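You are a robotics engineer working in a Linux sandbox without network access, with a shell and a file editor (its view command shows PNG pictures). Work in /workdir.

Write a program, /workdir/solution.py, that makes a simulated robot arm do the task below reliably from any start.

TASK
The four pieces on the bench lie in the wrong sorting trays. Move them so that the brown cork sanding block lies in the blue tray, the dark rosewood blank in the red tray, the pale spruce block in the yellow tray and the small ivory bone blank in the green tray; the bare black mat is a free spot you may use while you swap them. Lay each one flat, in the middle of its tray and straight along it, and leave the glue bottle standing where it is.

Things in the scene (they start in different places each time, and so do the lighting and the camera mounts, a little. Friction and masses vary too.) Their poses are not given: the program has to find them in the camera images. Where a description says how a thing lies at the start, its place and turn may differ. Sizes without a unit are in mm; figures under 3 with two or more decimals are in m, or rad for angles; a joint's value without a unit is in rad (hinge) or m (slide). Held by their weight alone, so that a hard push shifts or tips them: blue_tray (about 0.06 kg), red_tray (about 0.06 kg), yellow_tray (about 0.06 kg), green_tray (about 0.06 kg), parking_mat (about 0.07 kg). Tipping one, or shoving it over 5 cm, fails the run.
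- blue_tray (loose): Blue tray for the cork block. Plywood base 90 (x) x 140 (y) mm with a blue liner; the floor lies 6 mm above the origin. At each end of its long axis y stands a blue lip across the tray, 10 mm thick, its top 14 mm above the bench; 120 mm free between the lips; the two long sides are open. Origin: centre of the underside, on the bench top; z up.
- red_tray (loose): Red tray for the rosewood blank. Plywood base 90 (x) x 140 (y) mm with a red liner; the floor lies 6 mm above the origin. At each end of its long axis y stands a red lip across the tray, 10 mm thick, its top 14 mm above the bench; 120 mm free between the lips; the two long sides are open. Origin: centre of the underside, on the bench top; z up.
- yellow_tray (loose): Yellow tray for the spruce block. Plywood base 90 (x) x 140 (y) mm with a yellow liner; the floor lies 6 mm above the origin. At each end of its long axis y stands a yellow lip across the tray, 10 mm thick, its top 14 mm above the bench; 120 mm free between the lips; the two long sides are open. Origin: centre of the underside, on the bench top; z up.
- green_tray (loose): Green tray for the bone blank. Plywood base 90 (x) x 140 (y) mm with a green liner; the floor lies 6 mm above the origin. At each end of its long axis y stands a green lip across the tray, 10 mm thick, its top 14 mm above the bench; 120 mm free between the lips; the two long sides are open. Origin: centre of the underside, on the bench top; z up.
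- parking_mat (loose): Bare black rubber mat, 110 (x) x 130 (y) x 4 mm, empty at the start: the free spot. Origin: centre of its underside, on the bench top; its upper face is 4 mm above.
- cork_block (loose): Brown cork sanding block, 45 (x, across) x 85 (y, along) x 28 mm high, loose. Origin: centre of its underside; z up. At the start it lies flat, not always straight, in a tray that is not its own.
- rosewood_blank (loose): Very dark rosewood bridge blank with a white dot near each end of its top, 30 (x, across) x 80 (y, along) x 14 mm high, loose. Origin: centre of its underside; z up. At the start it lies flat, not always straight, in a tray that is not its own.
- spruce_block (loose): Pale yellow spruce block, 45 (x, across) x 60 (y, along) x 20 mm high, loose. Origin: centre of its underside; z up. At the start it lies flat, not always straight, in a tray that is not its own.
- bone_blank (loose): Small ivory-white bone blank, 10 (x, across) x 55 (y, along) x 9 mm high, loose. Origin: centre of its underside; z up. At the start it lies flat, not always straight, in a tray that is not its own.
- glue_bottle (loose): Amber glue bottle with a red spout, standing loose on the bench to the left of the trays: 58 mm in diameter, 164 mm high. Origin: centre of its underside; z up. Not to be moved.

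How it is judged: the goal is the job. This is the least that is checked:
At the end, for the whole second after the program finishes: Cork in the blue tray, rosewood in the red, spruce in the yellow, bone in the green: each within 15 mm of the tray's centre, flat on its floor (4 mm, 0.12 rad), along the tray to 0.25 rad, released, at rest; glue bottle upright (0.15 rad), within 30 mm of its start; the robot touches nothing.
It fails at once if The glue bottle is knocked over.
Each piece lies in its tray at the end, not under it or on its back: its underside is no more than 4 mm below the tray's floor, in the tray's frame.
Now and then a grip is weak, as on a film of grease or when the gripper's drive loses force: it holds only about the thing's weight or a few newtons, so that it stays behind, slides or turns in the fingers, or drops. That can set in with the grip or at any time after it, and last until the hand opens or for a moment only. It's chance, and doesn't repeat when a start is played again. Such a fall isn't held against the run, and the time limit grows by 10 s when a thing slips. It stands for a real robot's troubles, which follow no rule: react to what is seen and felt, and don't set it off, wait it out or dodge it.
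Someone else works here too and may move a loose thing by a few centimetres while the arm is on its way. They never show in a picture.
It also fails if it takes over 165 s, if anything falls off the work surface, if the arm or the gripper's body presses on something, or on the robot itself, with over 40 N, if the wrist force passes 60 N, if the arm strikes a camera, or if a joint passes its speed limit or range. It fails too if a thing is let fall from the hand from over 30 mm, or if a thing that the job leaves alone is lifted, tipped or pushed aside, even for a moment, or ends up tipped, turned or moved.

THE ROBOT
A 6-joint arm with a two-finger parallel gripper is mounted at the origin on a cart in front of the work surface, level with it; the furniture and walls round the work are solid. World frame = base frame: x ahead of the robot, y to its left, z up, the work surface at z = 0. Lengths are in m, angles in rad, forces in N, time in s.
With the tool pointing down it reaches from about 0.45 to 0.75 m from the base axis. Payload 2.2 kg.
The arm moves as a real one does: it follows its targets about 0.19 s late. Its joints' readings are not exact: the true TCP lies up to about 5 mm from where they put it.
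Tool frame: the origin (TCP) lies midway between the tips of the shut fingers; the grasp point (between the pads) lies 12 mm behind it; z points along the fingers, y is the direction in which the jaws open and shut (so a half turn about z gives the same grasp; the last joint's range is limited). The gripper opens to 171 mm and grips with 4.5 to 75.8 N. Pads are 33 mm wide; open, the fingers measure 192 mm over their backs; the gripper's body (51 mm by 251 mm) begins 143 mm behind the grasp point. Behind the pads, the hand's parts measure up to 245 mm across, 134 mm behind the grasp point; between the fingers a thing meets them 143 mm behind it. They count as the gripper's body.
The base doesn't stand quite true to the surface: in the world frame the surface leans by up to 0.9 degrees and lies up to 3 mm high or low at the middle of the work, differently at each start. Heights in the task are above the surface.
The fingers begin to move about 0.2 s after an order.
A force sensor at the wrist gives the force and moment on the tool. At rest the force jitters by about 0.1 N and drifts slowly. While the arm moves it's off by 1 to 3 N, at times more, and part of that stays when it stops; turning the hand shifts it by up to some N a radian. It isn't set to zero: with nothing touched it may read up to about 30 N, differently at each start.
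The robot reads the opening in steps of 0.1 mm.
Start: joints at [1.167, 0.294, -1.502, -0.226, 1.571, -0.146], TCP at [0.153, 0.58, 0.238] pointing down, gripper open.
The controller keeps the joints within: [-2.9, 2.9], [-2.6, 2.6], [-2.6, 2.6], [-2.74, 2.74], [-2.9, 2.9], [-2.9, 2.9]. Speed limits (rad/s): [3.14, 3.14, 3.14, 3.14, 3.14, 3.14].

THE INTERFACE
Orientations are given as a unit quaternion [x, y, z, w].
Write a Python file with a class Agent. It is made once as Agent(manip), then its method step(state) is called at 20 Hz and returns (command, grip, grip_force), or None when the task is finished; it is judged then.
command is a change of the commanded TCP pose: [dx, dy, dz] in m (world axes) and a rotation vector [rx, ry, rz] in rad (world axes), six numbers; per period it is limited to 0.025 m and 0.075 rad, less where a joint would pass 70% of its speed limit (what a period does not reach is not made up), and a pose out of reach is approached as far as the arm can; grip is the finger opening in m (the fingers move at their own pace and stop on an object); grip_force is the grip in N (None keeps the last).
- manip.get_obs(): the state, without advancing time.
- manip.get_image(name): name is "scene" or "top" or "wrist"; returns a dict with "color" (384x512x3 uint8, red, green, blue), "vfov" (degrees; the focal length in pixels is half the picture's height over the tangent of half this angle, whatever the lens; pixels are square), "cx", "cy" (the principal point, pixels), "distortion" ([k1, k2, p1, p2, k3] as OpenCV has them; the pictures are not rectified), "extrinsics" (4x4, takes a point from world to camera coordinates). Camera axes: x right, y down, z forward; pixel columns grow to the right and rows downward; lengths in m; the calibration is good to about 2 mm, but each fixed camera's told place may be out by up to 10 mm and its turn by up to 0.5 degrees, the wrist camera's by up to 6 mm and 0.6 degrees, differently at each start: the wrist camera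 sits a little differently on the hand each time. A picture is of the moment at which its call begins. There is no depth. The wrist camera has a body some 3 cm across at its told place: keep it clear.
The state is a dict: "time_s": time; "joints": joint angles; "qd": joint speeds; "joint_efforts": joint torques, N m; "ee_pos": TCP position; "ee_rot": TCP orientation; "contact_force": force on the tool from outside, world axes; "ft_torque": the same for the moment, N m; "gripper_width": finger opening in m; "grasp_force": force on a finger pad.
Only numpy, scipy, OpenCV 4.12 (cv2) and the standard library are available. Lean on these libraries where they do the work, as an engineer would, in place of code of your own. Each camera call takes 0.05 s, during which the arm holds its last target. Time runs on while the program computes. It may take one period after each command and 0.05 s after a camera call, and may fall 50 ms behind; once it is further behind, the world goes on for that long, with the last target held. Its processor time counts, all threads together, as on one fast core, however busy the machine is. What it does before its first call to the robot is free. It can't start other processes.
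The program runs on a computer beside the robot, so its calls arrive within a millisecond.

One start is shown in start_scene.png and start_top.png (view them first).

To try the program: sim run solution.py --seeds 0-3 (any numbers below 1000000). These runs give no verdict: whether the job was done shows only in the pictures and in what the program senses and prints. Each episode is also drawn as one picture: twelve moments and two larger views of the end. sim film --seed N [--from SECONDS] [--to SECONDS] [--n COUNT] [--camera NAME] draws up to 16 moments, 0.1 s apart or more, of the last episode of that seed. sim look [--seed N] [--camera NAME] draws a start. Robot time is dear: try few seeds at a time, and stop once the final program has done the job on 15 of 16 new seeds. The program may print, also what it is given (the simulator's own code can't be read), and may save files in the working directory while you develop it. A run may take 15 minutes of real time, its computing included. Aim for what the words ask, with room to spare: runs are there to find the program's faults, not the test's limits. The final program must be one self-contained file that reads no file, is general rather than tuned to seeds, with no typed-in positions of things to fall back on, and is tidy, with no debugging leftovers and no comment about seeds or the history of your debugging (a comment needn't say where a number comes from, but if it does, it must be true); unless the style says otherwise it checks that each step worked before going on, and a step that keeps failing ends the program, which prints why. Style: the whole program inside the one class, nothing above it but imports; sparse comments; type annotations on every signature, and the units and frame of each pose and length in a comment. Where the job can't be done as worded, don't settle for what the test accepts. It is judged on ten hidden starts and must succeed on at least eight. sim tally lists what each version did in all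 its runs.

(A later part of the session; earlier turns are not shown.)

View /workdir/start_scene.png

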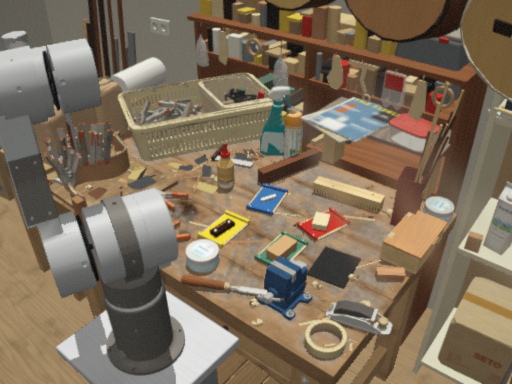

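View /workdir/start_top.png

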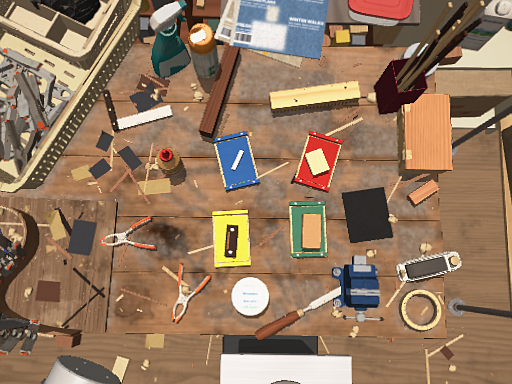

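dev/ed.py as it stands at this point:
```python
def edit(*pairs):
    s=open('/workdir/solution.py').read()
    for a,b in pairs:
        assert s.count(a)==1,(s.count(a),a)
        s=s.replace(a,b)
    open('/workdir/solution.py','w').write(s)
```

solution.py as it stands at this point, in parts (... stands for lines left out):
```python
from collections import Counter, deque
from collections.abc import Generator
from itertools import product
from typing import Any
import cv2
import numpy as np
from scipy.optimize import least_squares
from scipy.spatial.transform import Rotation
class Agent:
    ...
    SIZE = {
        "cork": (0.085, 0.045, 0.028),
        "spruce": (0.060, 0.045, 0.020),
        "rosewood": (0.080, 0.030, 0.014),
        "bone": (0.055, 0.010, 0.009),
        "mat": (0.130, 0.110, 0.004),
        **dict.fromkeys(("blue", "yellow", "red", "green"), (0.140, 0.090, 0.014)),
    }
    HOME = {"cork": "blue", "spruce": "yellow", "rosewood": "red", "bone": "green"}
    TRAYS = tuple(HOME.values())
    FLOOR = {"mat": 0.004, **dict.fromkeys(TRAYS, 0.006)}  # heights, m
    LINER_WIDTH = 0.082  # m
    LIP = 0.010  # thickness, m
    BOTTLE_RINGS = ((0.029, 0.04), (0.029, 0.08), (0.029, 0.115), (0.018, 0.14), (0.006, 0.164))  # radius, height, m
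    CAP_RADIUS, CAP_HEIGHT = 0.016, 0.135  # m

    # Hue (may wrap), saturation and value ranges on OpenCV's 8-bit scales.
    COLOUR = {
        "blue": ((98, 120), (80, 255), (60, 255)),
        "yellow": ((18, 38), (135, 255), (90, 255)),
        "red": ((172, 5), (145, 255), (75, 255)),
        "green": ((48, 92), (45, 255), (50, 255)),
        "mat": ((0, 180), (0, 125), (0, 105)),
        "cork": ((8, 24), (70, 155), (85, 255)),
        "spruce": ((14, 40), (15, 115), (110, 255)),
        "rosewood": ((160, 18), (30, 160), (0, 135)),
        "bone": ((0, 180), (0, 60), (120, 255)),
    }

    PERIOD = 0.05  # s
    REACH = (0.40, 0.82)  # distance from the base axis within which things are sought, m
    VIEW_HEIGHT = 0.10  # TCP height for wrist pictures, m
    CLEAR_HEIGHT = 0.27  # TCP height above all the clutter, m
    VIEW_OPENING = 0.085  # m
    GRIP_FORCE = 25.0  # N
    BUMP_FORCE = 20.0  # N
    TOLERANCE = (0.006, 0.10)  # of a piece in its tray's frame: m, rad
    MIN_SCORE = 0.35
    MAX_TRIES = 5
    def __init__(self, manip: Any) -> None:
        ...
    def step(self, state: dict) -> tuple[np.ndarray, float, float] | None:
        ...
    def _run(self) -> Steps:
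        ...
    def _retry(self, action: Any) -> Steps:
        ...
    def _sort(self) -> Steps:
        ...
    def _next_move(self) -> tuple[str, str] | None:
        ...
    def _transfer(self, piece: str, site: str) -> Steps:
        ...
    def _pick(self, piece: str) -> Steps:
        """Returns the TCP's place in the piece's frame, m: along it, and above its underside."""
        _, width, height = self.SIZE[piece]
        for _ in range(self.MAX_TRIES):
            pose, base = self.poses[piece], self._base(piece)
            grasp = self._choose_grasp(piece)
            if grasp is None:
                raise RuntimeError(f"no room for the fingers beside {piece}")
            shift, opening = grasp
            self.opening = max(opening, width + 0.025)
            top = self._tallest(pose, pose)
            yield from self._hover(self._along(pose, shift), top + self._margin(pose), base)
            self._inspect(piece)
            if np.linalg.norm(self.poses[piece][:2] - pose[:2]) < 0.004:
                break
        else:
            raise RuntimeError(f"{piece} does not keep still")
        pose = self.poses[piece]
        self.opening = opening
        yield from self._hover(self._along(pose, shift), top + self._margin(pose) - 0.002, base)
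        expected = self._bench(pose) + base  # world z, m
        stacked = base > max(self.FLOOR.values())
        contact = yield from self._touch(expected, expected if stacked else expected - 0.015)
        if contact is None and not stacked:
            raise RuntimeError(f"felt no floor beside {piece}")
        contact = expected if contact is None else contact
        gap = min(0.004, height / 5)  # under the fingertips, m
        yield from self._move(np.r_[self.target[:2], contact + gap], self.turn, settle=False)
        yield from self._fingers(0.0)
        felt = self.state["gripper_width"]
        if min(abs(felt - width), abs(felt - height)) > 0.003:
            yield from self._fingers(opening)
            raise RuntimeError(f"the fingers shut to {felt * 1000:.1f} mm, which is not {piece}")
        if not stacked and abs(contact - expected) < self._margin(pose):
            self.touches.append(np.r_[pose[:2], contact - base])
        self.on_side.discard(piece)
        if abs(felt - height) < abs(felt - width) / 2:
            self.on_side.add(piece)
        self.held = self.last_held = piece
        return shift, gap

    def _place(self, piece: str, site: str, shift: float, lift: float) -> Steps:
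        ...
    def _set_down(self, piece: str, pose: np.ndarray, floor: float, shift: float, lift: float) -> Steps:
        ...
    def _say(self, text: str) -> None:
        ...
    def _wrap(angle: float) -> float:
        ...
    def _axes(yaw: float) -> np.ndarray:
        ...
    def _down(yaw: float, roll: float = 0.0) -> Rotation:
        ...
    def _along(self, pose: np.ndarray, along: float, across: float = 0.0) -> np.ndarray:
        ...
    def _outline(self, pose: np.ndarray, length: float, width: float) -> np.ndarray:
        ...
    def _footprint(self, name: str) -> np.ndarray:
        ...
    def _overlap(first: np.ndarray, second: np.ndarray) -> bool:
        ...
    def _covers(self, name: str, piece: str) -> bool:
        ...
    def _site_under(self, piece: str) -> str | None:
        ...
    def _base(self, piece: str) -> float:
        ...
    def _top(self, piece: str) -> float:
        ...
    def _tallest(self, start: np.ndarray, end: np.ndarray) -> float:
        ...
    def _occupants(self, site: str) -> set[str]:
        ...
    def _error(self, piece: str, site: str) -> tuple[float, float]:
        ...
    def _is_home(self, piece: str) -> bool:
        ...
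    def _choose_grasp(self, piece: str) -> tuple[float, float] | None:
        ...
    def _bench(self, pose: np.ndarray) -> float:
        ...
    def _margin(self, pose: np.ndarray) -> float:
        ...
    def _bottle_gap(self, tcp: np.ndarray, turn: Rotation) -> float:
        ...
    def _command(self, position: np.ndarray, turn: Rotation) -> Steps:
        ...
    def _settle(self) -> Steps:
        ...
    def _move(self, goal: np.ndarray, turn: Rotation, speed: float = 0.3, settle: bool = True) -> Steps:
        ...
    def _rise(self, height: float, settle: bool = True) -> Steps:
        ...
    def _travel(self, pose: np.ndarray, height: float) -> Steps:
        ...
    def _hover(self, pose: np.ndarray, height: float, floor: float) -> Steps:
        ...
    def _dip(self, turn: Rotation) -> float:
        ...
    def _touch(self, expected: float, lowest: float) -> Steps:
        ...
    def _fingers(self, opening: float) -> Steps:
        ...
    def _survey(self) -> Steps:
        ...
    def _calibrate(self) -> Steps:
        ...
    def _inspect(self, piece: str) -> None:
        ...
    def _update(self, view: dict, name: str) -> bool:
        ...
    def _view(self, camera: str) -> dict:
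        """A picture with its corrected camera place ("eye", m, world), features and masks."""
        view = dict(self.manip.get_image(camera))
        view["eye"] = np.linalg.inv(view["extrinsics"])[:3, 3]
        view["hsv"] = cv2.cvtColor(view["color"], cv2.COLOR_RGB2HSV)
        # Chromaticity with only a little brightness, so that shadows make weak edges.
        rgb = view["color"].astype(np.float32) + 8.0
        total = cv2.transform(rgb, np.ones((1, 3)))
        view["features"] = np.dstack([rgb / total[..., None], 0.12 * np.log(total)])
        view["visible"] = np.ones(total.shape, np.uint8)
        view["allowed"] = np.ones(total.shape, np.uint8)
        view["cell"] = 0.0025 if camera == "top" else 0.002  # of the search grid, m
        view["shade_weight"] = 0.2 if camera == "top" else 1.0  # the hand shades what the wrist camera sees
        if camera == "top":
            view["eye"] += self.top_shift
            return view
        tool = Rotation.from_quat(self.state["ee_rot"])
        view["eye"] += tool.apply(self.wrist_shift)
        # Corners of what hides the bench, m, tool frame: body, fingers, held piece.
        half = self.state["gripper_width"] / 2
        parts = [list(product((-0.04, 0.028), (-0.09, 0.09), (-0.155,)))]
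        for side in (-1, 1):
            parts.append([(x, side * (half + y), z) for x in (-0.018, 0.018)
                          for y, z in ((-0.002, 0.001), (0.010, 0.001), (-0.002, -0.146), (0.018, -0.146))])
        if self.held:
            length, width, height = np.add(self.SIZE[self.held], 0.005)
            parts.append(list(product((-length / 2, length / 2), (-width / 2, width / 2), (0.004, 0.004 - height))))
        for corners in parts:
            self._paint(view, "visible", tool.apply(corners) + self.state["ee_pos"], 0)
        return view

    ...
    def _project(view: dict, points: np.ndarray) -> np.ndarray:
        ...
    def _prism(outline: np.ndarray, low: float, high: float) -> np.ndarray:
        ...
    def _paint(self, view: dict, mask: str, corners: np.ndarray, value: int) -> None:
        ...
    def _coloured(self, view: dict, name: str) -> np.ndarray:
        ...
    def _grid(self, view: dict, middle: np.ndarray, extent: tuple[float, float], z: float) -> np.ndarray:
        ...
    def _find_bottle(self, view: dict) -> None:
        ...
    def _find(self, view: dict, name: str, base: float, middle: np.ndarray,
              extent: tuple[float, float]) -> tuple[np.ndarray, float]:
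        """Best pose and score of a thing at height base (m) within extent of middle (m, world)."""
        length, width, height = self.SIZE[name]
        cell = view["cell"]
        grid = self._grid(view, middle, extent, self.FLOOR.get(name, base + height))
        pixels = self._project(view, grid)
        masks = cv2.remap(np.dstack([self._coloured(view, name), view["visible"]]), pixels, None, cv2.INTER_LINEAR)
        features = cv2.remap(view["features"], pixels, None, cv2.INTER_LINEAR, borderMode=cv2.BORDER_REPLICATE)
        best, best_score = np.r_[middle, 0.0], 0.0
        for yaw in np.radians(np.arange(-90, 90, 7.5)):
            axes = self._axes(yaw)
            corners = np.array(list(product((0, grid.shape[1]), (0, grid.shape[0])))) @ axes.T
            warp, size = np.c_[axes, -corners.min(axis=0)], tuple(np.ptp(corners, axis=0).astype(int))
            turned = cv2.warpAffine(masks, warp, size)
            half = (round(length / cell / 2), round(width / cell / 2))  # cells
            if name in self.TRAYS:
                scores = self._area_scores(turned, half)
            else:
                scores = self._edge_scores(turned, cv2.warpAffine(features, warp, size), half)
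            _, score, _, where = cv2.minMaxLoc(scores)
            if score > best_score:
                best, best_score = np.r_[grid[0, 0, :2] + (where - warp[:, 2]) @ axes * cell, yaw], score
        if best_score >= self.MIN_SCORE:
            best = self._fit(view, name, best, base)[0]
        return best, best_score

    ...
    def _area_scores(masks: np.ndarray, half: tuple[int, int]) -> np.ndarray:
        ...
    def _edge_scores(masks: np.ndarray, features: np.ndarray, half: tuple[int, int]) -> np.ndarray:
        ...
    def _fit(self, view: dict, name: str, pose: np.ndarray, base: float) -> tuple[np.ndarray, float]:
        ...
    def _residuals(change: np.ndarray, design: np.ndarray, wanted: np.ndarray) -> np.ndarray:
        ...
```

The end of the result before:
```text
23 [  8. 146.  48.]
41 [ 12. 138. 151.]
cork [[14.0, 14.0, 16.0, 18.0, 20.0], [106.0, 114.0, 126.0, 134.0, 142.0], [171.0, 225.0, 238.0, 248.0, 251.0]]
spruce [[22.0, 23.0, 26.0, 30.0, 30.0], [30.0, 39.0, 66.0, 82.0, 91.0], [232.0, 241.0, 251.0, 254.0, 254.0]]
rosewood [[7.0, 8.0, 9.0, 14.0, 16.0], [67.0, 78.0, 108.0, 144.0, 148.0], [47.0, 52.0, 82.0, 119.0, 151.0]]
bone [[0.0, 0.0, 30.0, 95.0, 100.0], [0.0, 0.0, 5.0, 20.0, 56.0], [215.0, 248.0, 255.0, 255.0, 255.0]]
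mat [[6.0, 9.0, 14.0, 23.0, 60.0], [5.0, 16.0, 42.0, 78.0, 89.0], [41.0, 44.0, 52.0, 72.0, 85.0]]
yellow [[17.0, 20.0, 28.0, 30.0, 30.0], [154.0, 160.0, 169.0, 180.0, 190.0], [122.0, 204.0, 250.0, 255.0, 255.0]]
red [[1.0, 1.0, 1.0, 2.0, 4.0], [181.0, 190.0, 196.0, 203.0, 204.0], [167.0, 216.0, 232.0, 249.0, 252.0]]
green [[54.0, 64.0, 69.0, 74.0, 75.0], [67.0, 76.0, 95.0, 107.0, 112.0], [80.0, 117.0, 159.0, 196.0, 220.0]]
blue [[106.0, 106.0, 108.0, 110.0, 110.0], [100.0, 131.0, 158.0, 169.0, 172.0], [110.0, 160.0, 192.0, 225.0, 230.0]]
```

```bash
cd /workdir/dev; python3 - <<'E'
from ed import edit
edit(('((98, 120), (80, 255), (60, 255))','((98, 122), (60, 255), (55, 255))'),
('((18, 38), (135, 255), (90, 255))','((15, 38), (140, 255), (80, 255))'),
('((48, 92), (45, 255), (50, 255))','((40, 92), (35, 255), (45, 255))'),
('((8, 24), (70, 155), (85, 255))','((8, 27), (60, 165), (80, 255))'),
('((14, 40), (15, 115), (110, 255))','((12, 40), (8, 135), (100, 255))'),
('((160, 18), (30, 160), (0, 135))','((160, 20), (25, 178), (0, 180))'),
('((0, 180), (0, 60), (120, 255))','((0, 180), (0, 85), (115, 255))'),
('''        features = cv2.remap(view["features"], pixels, None, cv2.INTER_LINEAR, borderMode''','''        radius = np.hypot(grid[..., 0], grid[..., 1])
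        masks[..., 0] *= (radius > self.REACH[0]) & (radius < self.REACH[1])
        features = cv2.remap(view["features"], pixels, None, cv2.INTER_LINEAR, borderMode'''),
('''        best, best_score = np.r_[middle, 0.0], 0.0
''','''        if name == "mat":  # it stands out by brightness rather than by hue
            features[..., 3] *= 2.0
        best, best_score = np.r_[middle, 0.0], 0.0
'''),
('REACH = (0.40, 0.82)','REACH = (0.40, 0.85)'),
)
E
cat > tail.py <<'E'

import pickle, os
Base=Agent
class Agent(Base):
    def __init__(s,m):
        super().__init__(m);s.n=0;s.dir=None
    def _view(s,cam):
        v=super()._view(cam)
        if s.dir is None:
            s.dir='dev/data/r%d'%int(v['cx']*1000);os.makedirs(s.dir,exist_ok=True);print(s.dir)
            for f in os.listdir(s.dir): os.remove(s.dir+'/'+f)
        s.n+=1;v['n']=s.n;v['finds']=[];v['cam']=cam;v['t']=s.state['time_s'];v['state']=s.state;v['held']=s.held
        return v
    def _find(s,v,name,base,*a):
        p,sc=super()._find(v,name,base,*a);v['finds'].append((name,base,a,p,sc))
        pickle.dump({k:x for k,x in v.items() if k not in('features','hsv')},open(s.dir+'/%03d.pkl'%v['n'],'wb'))
        return p,sc
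    def _calibrate(s):
        yield from super()._calibrate();s._say(f'cal {np.round(s.wrist_shift*1e3,1)} top {np.round(s.top_shift*1e3,1)}')
    def _touch(s,e,l):
        z0=s.target[2];z=yield from super()._touch(e,l)
        s._say(f'   touch held={s.held} from {1e3*(z0-e):.1f} got {None if z is None else round(1e3*(z-e),1)} roll {s.turn.as_matrix()[2,1]:.2f} w {s.state["gripper_width"]*1e3:.1f}');return z
E
cat > show.py <<'E'
import sys;sys.path.insert(0,'/workdir')
import cv2,numpy as np,pickle,glob
from solution import Agent
a=Agent.__new__(Agent);out=[]
t0,t1=(float(sys.argv[2]),float(sys.argv[3])) if len(sys.argv)>2 else (0,999)
for f in sorted(glob.glob(sys.argv[1]+'/*.pkl')):
    v=pickle.load(open(f,'rb'))
    if not t0<=v['t']<=t1: continue
    p=v['color'][...,::-1].copy();cv2.drawContours(p,cv2.findContours(v['visible'],1,2)[0],-1,(0,255,0))
    for i,(n,b,_,po,sc) in enumerate(v['finds']):
        o=a._outline(po,*a.SIZE[n][:2]);z=a.FLOOR.get(n,b+a.SIZE[n][2])
        cv2.polylines(p,[(a._project(v,np.c_[o,[z]*4])*16).astype('i4')],True,(255,0,255),1,cv2.LINE_AA,4)
        cv2.putText(p,f"{v['t']:.0f} {n} {sc:.2f}",(132,75+i*13),0,.45,(255,255,255))
    out.append(p[60:320,130:395])
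while len(out)%6:out.append(out[0]*0)
cv2.imwrite('/workdir/dev/a.png',np.vstack([np.hstack(out[k:k+6]) for k in range(0,len(out),6)]))
E
cd ..; cat solution.py dev/tail.py > dev/dbg.py; time sim run dev/dbg.py --seeds 19
```

```text
seed 19: ran (73.0 s, 2.65 s of it while the program computed)
  peaks (forces smoothed over 0.04 s; joint_speed as a share of its limit): {'wrist_N': 24.24, 'joint_speed': 0.46}
  printed:
    dev/data/r246069
    [  8.8 s] cal [ 1.8  3.7 -1.1] top [ -3.1 -13.9   0. ]
    [ 13.7 s]    touch held=None from 37.1 got 0.4 roll -0.00 w 68.9
    [ 18.0 s]    touch held=cork from 20.2 got 0.1 roll 0.00 w 44.9
    [ 20.1 s] cork on mat: 2.3 mm and 0.01 rad off
    [ 24.4 s]    touch held=None from 20.9 got 7.1 roll -0.12 w 34.1
    [ 29.6 s]    touch held=bone from 14.7 got 2.5 roll 0.00 w 9.6
    [ 31.6 s] bone on green: 3.6 mm and 0.00 rad off
    [ 36.8 s]    touch held=None from 23.5 got -1.5 roll -0.00 w 53.9
    [ 41.3 s]    touch held=rosewood from 16.7 got -2.0 roll -0.12 w 29.9
    [ 43.6 s] rosewood on red: 1.9 mm and 0.01 rad off
    [ 48.5 s]    touch held=None from 28.9 got 0.2 roll 0.00 w 68.9
    [ 52.5 s]    touch held=spruce from 14.5 got -0.4 roll 0.00 w 45.0
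    [ 54.5 s] spruce on yellow: 1.6 mm and 0.00 rad off
    [ 59.9 s]    touch held=None from 37.3 got -2.3 roll -0.00 w 68.9
    [ 64.1 s]    touch held=cork from 14.6 got -0.6 roll -0.00 w 44.8
    [ 66.1 s] cork on blue: 2.5 mm and 0.01 rad off
    [ 70.4 s] done: every piece lies in its own tray
seed 19 drawn, picture: /workdir/pics/film_3_19.png
1 run

real	0m44.447s
user	0m0.022s
sys	0m0.004s
```

```bash
cd /workdir; python3 dev/show.py dev/data/r246069
```

View /workdir/dev/a.png

View /workdir/pics/film_3_19.png

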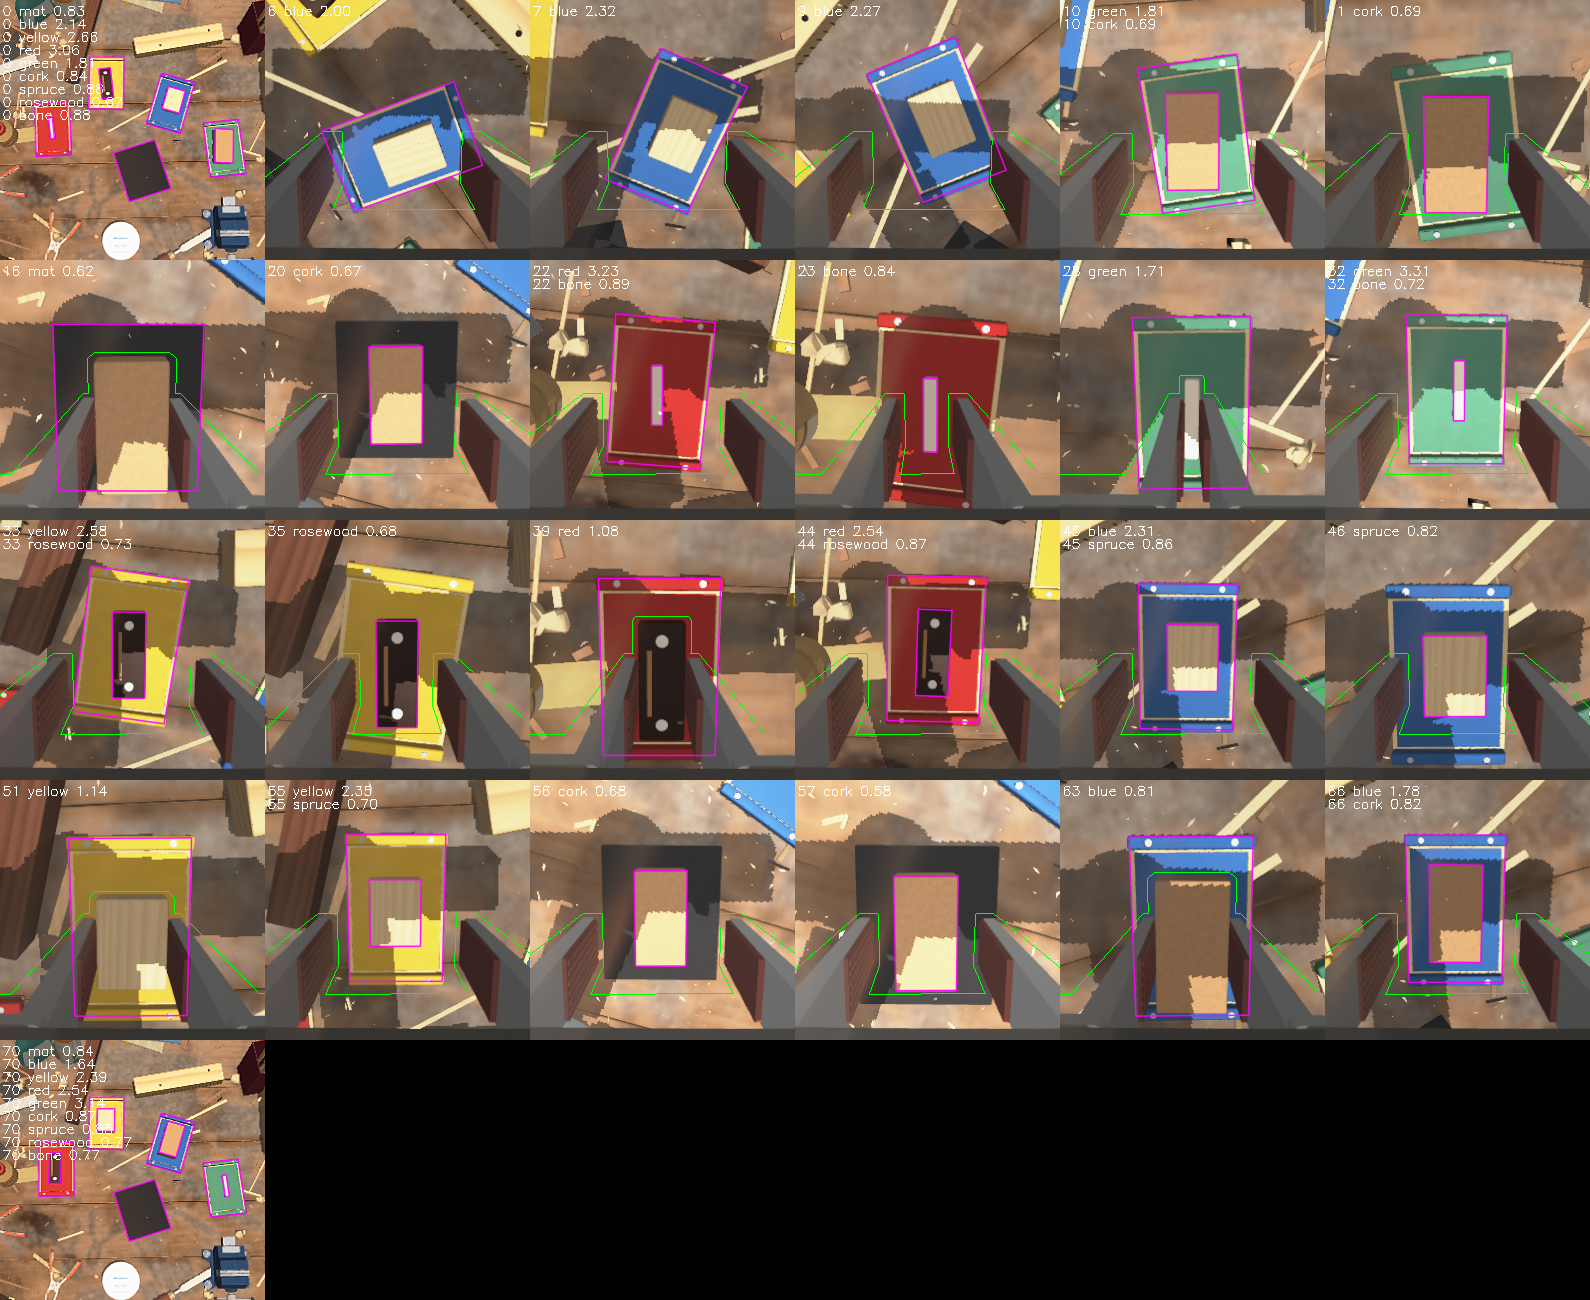

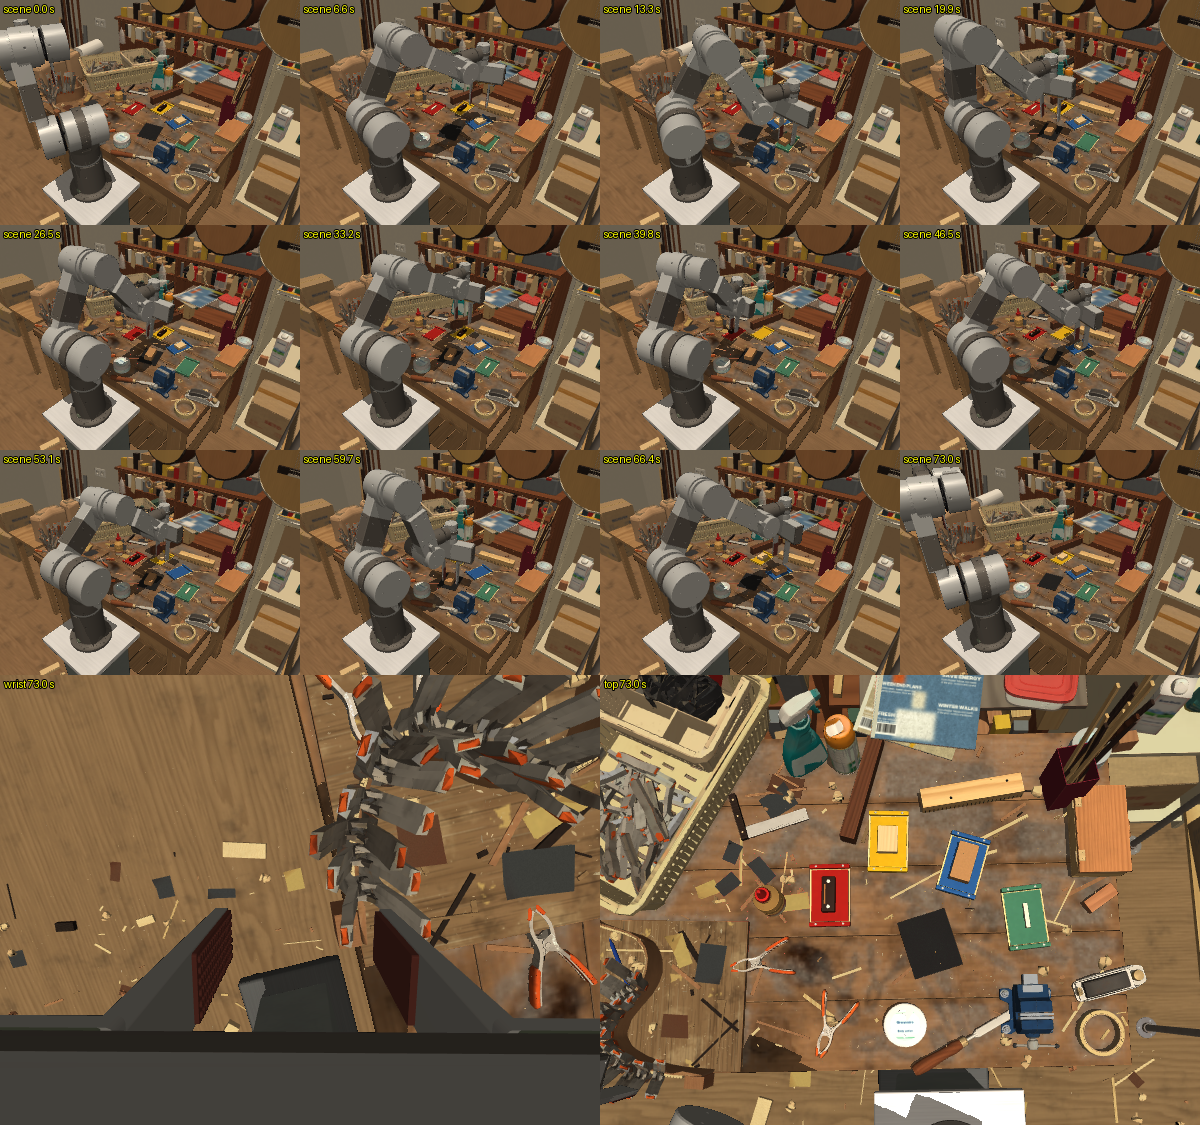

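```bash
cd /workdir/dev; python3 - <<'E'
from ed import edit
edit(('''        gap = min(0.004, height / 5)  # under the fingertips, m
''','''        dip = self._dip(self.turn)
        gap = max(min(0.004, height / 5) - dip, 0.001)  # under the lower fingertip, m
'''),
('np.r_[pose[:2], contact - base]','np.r_[pose[:2], contact - dip - base]'),
('return shift, gap\n','return shift, gap + dip\n'),
('(-0.04, 0.028), (-0.09','(-0.04, 0.025), (-0.09'))
E
cat >> tail.py <<'E'
    def _fingers(s,o):
        yield from super()._fingers(o)
        n=min(s.HOME,key=lambda k:np.linalg.norm(s.poses[k][:2]-s.target[:2]));p=s.poses[n]
        s._say(f'      fingers {n} w {s.state["gripper_width"]*1e3:.1f} tcp-pose {np.round(1e3*s._axes(p[2])@(s.state["ee_pos"][:2]-p[:2]),1)} peak {s.pk}');s.pk=(0,0)
    pk=(0,0);hist=[]
    def step(s,st):
        s.hist.append(st['contact_force']);s.pk=max(s.pk,(round(float(np.linalg.norm(st['contact_force']-np.median(s.hist[-60:],0))),1),round(st['time_s'],2)))
        return super().step(st)
    def _update(s,v,n):
        o=s.poses[n].copy();r=super()._update(v,n);d=s._axes(o[2])@(s.poses[n]-o)[:2]
        if np.abs(d).max()>.0015 or v['finds'][-1][-1]<.55: s._say(f'      upd {n} {np.round(d*1e3,1)} sc {v["finds"][-1][-1]:.2f}')
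        return r
E
cd ..; cat solution.py dev/tail.py > dev/dbg.py; time sim run dev/dbg.py --seeds 34,41,70
```

```text
seed 34: ran (71.96 s, 2.91 s of it while the program computed)
  peaks (forces smoothed over 0.04 s; joint_speed as a share of its limit): {'wrist_N': 16.61, 'joint_speed': 0.49}
  printed:
    dev/data/r246069
    [  8.7 s] cal [ 5.2  1.5 -2.1] top [7.7 8.2 0. ]
    [ 13.9 s]    touch held=None from 37.4 got -0.7 roll -0.00 w 68.9
    [ 14.6 s]       fingers cork w 44.8 tcp-pose [-0.8  0.4] peak (13.7, 13.92)
    [ 16.6 s]       upd mat [0.5 0.3] sc 0.52
    [ 18.6 s]    touch held=cork from 20.5 got -0.3 roll 0.00 w 44.8
    [ 19.2 s]       fingers cork w 64.8 tcp-pose [ 0.5 -0. ] peak (15.0, 18.67)
    [ 20.6 s] cork on mat: 1.2 mm and 0.00 rad off
    [ 24.8 s]    touch held=None from 18.1 got 0.6 roll -0.00 w 34.1
    [ 25.4 s]       fingers bone w 9.7 tcp-pose [-0.6  0.4] peak (8.8, 24.77)
    [ 29.3 s]    touch held=bone from 14.2 got -0.4 roll -0.00 w 9.7
    [ 29.9 s]       fingers bone w 29.7 tcp-pose [-0.8 -0.1] peak (9.9, 29.32)
    [ 31.3 s]       upd green [ 0.3 -1.7] sc 3.17
    [ 31.3 s]       upd bone [ 0.7 -2.2] sc 0.77
    [ 31.3 s] bone on green: 0.7 mm and 0.00 rad off
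    [ 36.3 s]    touch held=None from 23.2 got 0.7 roll -0.00 w 54.1
    [ 37.0 s]       fingers rosewood w 29.9 tcp-pose [-0.9  0.3] peak (12.8, 36.37)
    [ 40.7 s]    touch held=rosewood from 14.7 got -0.4 roll 0.00 w 29.9
    [ 41.3 s]       fingers rosewood w 49.9 tcp-pose [ 0.3 -0.4] peak (10.7, 40.77)
    [ 42.7 s]       upd rosewood [ 3.8 -1.1] sc 0.83
    [ 42.7 s] rosewood on red: 3.2 mm and 0.00 rad off
    [ 47.6 s]    touch held=None from 29.2 got -0.2 roll -0.00 w 68.9
    [ 48.3 s]       fingers spruce w 44.9 tcp-pose [-1.1  0.5] peak (17.2, 47.67)
    [ 51.7 s]    touch held=spruce from 14.4 got -0.5 roll 0.00 w 44.9
    [ 52.3 s]       fingers spruce w 64.9 tcp-pose [0.  0.6] peak (11.3, 51.77)
    [ 53.7 s]       upd spruce [2.4 0.8] sc 0.79
    [ 53.7 s] spruce on yellow: 1.9 mm and 0.00 rad off
    [ 58.9 s]    touch held=None from 36.6 got -0.2 roll -0.00 w 68.9
    [ 59.6 s]       fingers cork w 44.8 tcp-pose [-0.6  0.7] peak (10.8, 58.87)
    [ 63.5 s]    touch held=cork from 13.9 got -0.3 roll 0.00 w 44.8
    [ 64.1 s]       fingers cork w 64.8 tcp-pose [-0.6  0.4] peak (15.7, 63.57)
    [ 65.6 s] cork on blue: 0.9 mm and 0.01 rad off
    [ 69.3 s] done: every piece lies in its own tray
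seed 41: ran (86.06 s, 3.01 s of it while the program computed)
  peaks (forces smoothed over 0.04 s; joint_speed as a share of its limit): {'wrist_N': 20.6, 'joint_speed': 0.56}
  printed:
    dev/data/r246069
    [  8.4 s] cal [ 0.5 -0.3  7.8] top [11.7 -4.6  0. ]
    [ 10.2 s]       upd green [-2.1  0.2] sc 1.72
    [ 10.2 s]       upd cork [-1.6  1.3] sc 0.63
    [ 13.2 s]    touch held=None from 37.2 got 8.7 roll -0.00 w 68.9
    [ 13.9 s]       fingers cork w 44.9 tcp-pose [-0.8  1.1] peak (21.4, 13.17)
    [ 15.9 s]       upd mat [-2.2  0.9] sc 0.66
    [ 17.7 s]    touch held=cork from 20.9 got 1.2 roll 0.00 w 44.8
    [ 18.3 s]       fingers cork w 64.8 tcp-pose [ 0.5 -0.1] peak (16.6, 17.67)
    [ 19.7 s]       upd cork [ 2.1 -0.7] sc 0.74
    [ 19.7 s] cork on mat: 2.2 mm and 0.00 rad off
    [ 21.8 s]       upd blue [1.  1.7] sc 3.27
    [ 25.2 s]    touch held=None from 18.1 got -6.0 roll 0.00 w 34.1
    [ 25.9 s]       fingers bone w 9.7 tcp-pose [-0.8 -0. ] peak (11.1, 25.22)
    [ 30.5 s]    touch held=bone from 14.6 got -0.4 roll 0.00 w 9.7
    [ 31.1 s]       fingers bone w 29.7 tcp-pose [-0.3 -0.4] peak (11.9, 30.57)
    [ 32.6 s]       upd green [-0.2 -2. ] sc 3.24
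    [ 32.6 s]       upd bone [-0.  -3.7] sc 0.67
    [ 32.6 s] bone on green: 1.7 mm and 0.00 rad off
    [ 37.5 s]    touch held=None from 37.4 got 2.6 roll -0.00 w 68.9
    [ 38.2 s]       fingers cork w 44.8 tcp-pose [-0.6  0.5] peak (16.7, 37.52)
    [ 43.1 s]    touch held=cork from 14.6 got -0.3 roll 0.00 w 44.8
    [ 43.7 s]       fingers cork w 64.8 tcp-pose [-0.2  0.7] peak (10.9, 43.17)
    [ 45.2 s]       upd cork [3.4 1.1] sc 0.88
    [ 45.2 s] cork on blue: 3.9 mm and 0.00 rad off
    [ 50.1 s]    touch held=None from 29.5 got -0.7 roll -0.00 w 68.9
    [ 50.8 s]       fingers spruce w 44.9 tcp-pose [-1.   0.2] peak (11.9, 50.17)
    [ 55.1 s]    touch held=spruce from 15.4 got -0.6 roll 0.00 w 44.9
    [ 55.7 s]       fingers spruce w 64.9 tcp-pose [ 0.3 -0.2] peak (25.0, 55.07)
    [ 57.1 s] spruce on mat: 1.4 mm and 0.00 rad off
    [ 58.7 s]       upd rosewood [0.1 1.6] sc 0.74
    [ 61.8 s]    touch held=None from 23.1 got 0.2 roll -0.00 w 53.9
    [ 62.5 s]       fingers rosewood w 29.9 tcp-pose [-0.8  0.3] peak (9.3, 61.82)
    [ 66.0 s]    touch held=rosewood from 14.3 got -0.6 roll -0.00 w 29.9
    [ 66.6 s]       fingers rosewood w 49.9 tcp-pose [-0.8 -0.1] peak (12.6, 66.02)
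    [ 68.0 s] rosewood on red: 1.1 mm and 0.00 rad off
    [ 72.7 s]    touch held=None from 22.7 got 0.1 roll -0.00 w 68.9
    [ 73.4 s]       fingers spruce w 44.9 tcp-pose [-1.   0.6] peak (13.5, 72.72)
    [ 77.4 s]    touch held=spruce from 14.4 got -0.6 roll 0.00 w 44.9
    [ 78.0 s]       fingers spruce w 64.9 tcp-pose [-0.1  1.5] peak (10.3, 77.37)
    [ 79.4 s]       upd spruce [3.9 1.2] sc 0.80
    [ 79.4 s] spruce on yellow: 4.2 mm and 0.00 rad off
    [ 83.2 s] done: every piece lies in its own tray
seed 70: ran (74.27 s, 2.92 s of it while the program computed)
  peaks (forces smoothed over 0.04 s; joint_speed as a share of its limit): {'wrist_N': 22.55, 'joint_speed': 0.51}
  printed:
    dev/data/r246069
    [  8.4 s] cal [ 2.2  6.2 -2.7] top [ 3.8 -9.6  0. ]
    [  9.8 s]       upd cork [-2.1 -0.8] sc 0.57
    [ 10.9 s]       upd cork [-0.2 -0.1] sc 0.53
    [ 13.2 s]    touch held=None from 37.3 got 0.9 roll 0.00 w 68.9
    [ 13.9 s]       fingers cork w 44.8 tcp-pose [-0.9 -0.3] peak (11.8, 13.29)
    [ 15.9 s]       upd mat [-3.2 -0.3] sc 0.57
    [ 17.7 s]    touch held=cork from 20.6 got 1.0 roll -0.00 w 44.8
    [ 18.3 s]       fingers cork w 64.8 tcp-pose [0.6 0.1] peak (11.2, 17.79)
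    [ 19.7 s] cork on mat: 0.9 mm and 0.01 rad off
    [ 24.7 s]    touch held=None from 29.1 got -0.9 roll -0.00 w 69.1
    [ 25.4 s]       fingers spruce w 44.9 tcp-pose [-0.7  0.5] peak (12.4, 24.79)
    [ 30.2 s]    touch held=spruce from 14.1 got -4.1 roll 0.00 w 44.9
    [ 30.8 s]       fingers spruce w 64.8 tcp-pose [1.3 0. ] peak (11.8, 30.49)
    [ 31.4 s]       fingers spruce w 84.9 tcp-pose [1.4 0.1] peak (9.2, 30.89)
    [ 32.8 s]       upd yellow [-0.5 18.6] sc 2.24
    [ 32.8 s]       upd spruce [ 0.2 18.5] sc 0.80
    [ 32.8 s] spruce on yellow: 0.7 mm and 0.01 rad off
    [ 34.9 s]       upd green [ 1.9 -1.3] sc 2.68
    [ 34.9 s]       upd rosewood [ 1.1 -1.5] sc 0.50
    [ 36.2 s]       upd rosewood [-0.1  0.1] sc 0.39
    [ 38.4 s]    touch held=None from 23.4 got -3.4 roll -0.00 w 54.1
    [ 39.1 s]       fingers rosewood w 29.9 tcp-pose [-0.7  0.3] peak (11.6, 38.44)
    [ 42.8 s]    touch held=rosewood from 14.5 got -2.4 roll -0.00 w 29.9
    [ 43.4 s]       fingers rosewood w 49.8 tcp-pose [1.6 0.1] peak (8.9, 42.84)
    [ 44.1 s]       fingers rosewood w 84.9 tcp-pose [1.7 0.3] peak (13.7, 43.89)
    [ 45.5 s]       upd red [-0.1 26.9] sc 2.38
    [ 45.5 s]       upd rosewood [ 0.9 27.6] sc 0.68
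    [ 45.5 s] rosewood on red: 1.1 mm and 0.02 rad off
    [ 50.1 s]    touch held=None from 18.2 got -0.9 roll 0.00 w 34.1
    [ 50.8 s]       fingers bone w 9.7 tcp-pose [-0.8 -0.2] peak (12.3, 50.19)
    [ 54.5 s]    touch held=bone from 14.5 got -0.2 roll 0.00 w 9.7
    [ 55.1 s]       fingers bone w 29.7 tcp-pose [ 0.  -0.6] peak (11.8, 54.59)
    [ 56.6 s]       upd bone [ 2.5 -0.7] sc 0.74
    [ 56.6 s] bone on green: 2.8 mm and 0.01 rad off
    [ 61.6 s]    touch held=None from 37.0 got 2.9 roll 0.00 w 68.9
    [ 62.3 s]       fingers cork w 44.8 tcp-pose [-0.7 -0.5] peak (22.8, 61.69)
    [ 65.9 s]    touch held=cork from 13.7 got -0.3 roll -0.00 w 44.8
    [ 66.5 s]       fingers cork w 64.8 tcp-pose [-0.9  0.2] peak (14.1, 65.99)
    [ 67.9 s]       upd cork [ 3.9 -0.8] sc 0.83
    [ 67.9 s] cork on blue: 3.2 mm and 0.01 rad off
    [ 71.5 s] done: every piece lies in its own tray
seed 34 drawn, picture: /workdir/pics/film_6_34.png
seed 41 drawn, picture: /workdir/pics/film_6_41.png
seed 70 drawn, picture: /workdir/pics/film_6_70.png
3 run

real	1m14.098s
user	0m0.026s
sys	0m0.000s
```

```bash
cd /workdir; python3 dev/show.py dev/data/r246069 9 57; cp -r dev/data/r246069 dev/data/s70; sim film --seed 70 --from 41.5 --to 45 --n 12 --camera wrist
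```

View /workdir/dev/a.png

```text
picture: /workdir/pics/part_0_70.png
```

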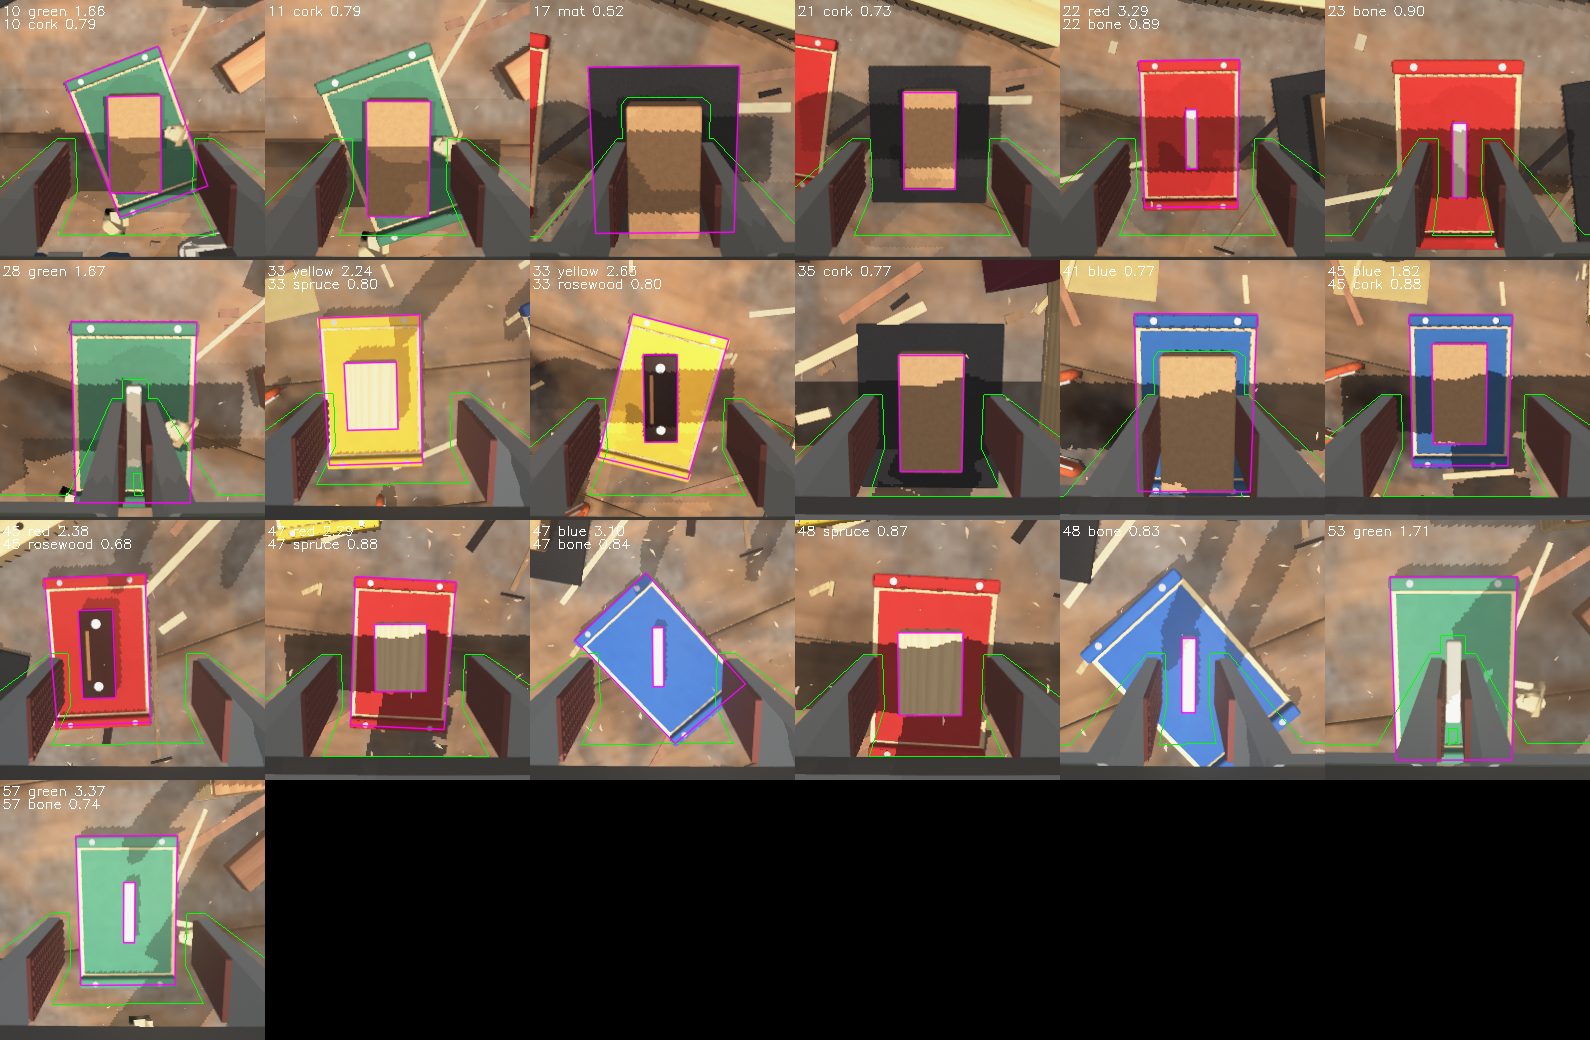

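View /workdir/pics/part_0_70.png

```bash
cd /workdir; sim tally; grep -n "def _pick" -A 85 solution.py
```

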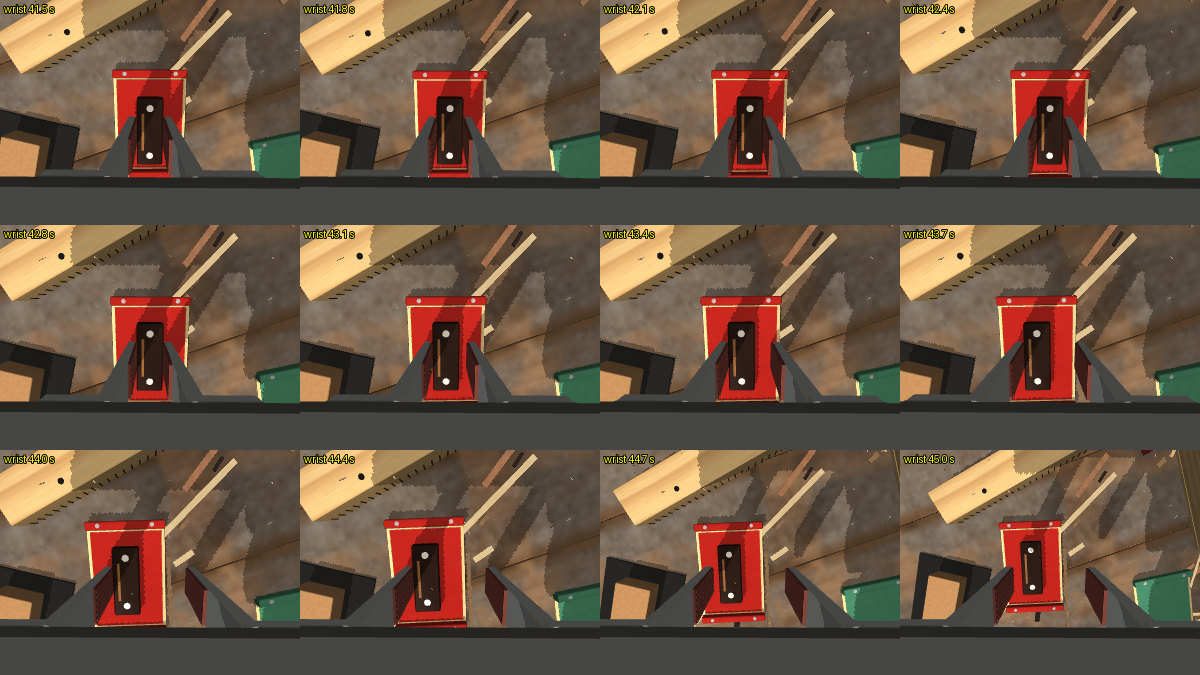

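```text
version 1, dev/probe.py: 1 runs, on seeds 0; peak wrist force 0 N, highest fall 0 mm, largest shift of a thing to be left alone 1 mm
version 2, dev/probe.py: 1 runs, on seeds 19; peak wrist force 10 N, highest fall 0 mm, largest shift of a thing to be left alone 0 mm
version 3, dev/dbg.py: 1 runs, on seeds 19; peak wrist force 24 N, highest fall 0 mm, largest shift of a thing to be left alone 1 mm
version 4, dev/dbg.py: 3 runs, on seeds 34,41,70; peak wrist force 23 N, highest fall 0 mm, largest shift of a thing to be left alone 1 mm
The program as it stands hasn't run.
164:    def _pick(self, piece: str) -> Steps:
165-        """Returns the TCP's place in the piece's frame, m: along it, and above its underside."""
166-        _, width, height = self.SIZE[piece]
167-        for _ in range(self.MAX_TRIES):
168-            pose, base = self.poses[piece], self._base(piece)
169-            grasp = self._choose_grasp(piece)
170-            if grasp is None:
171-                raise RuntimeError(f"no room for the fingers beside {piece}")
172-            shift, opening = grasp
173-            self.opening = max(opening, width + 0.025)
174-            top = self._tallest(pose, pose)
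175-            yield from self._hover(self._along(pose, shift), top + self._margin(pose), base)
176-            self._inspect(piece)
177-            if np.linalg.norm(self.poses[piece][:2] - pose[:2]) < 0.004:
178-                break
179-        else:
180-            raise RuntimeError(f"{piece} does not keep still")
181-        pose = self.poses[piece]
182-        self.opening = opening
183-        yield from self._hover(self._along(pose, shift), top + self._margin(pose) - 0.002, base)
184-        expected = self._bench(pose) + base  # world z, m
185-        stacked = base > max(self.FLOOR.values())
186-        contact = yield from self._touch(expected, expected if stacked else expected - 0.015)
187-        if contact is None and not stacked:
188-            raise RuntimeError(f"felt no floor beside {piece}")
189-        contact = expected if contact is None else contact
190-        dip = self._dip(self.turn)
191-        gap = max(min(0.004, height / 5) - dip, 0.001)  # under the lower fingertip, m
192-        yield from self._move(np.r_[self.target[:2], contact + gap], self.turn, settle=False)
193-        yield from self._fingers(0.0)
194-        felt = self.state["gripper_width"]
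195-        if min(abs(felt - width), abs(felt - height)) > 0.003:
196-            yield from self._fingers(opening)
197-            raise RuntimeError(f"the fingers shut to {felt * 1000:.1f} mm, which is not {piece}")
198-        if not stacked and abs(contact - expected) < self._margin(pose):
199-            self.touches.append(np.r_[pose[:2], contact - dip - base])
200-        self.on_side.discard(piece)
201-        if abs(felt - height) < abs(felt - width) / 2:
202-            self.on_side.add(piece)
203-        self.held = self.last_held = piece
204-        return shift, gap + dip
205-
206-    def _place(self, piece: str, site: str, shift: float, lift: float) -> Steps:
207-        """shift and lift: the TCP in the piece's frame, m."""
208-        height = self._tallest(self.poses[piece], self.poses[site]) + lift + 0.016
209-        for _ in range(self.MAX_TRIES):
210-            pose = self.poses[site]
211-            yield from self._travel(self._along(pose, shift), height)
212-            if not self._update(self._view("wrist"), site):
213-                height = self.VIEW_HEIGHT + 0.04
214-                yield from self._travel(self._along(pose, -0.06), height)
215-                if not self._update(self._view("wrist"), site):
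216-                    raise RuntimeError(f"lost sight of {site}")
217-                yield from self._travel(self._along(self.poses[site], shift), height)
218-            if np.linalg.norm(self.poses[site][:2] - pose[:2]) < 0.008:
219-                break
220-        else:
221-            raise RuntimeError(f"{site} does not keep still")
222-        yield from self._set_down(piece, self.poses[site], self.FLOOR[site], shift, lift)
223-
224-    def _set_down(self, piece: str, pose: np.ndarray, floor: float, shift: float, lift: float) -> Steps:
225-        """floor: height, m; shift and lift: the TCP in the piece's frame, m."""
226-        yield from self._hover(self._along(pose, shift), floor + lift + self._margin(pose) + 0.008, floor)
227-        expected = self._bench(pose) + floor + lift  # world z, m
228-        if (yield from self._touch(expected, expected - 0.015)) is None:
229-            self._say(f"felt no floor under {piece}")
230-        self.held = None
231-        self.poses[piece] = pose.copy()
232-        yield from self._fingers(self.state["gripper_width"] + 0.020)
233-        if self.state["grasp_force"] > 2.0:
234-            yield from self._fingers(self.VIEW_OPENING)
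235-        yield from self._rise(0.05, settle=False)
236-        self.opening = self.VIEW_OPENING
237-        yield from self._travel(pose, self.VIEW_HEIGHT)
238-
239-    def _say(self, text: str) -> None:
240-        print(f"[{self.state['time_s']:5.1f} s] {text}")
241-
242-    # ---- Geometry ----
243-
244-    @staticmethod
245-    def _wrap(angle: float) -> float:
246-        return (angle + np.pi / 2) % np.pi - np.pi / 2
247-
248-    @staticmethod
249-    def _axes(yaw: float) -> np.ndarray:
```

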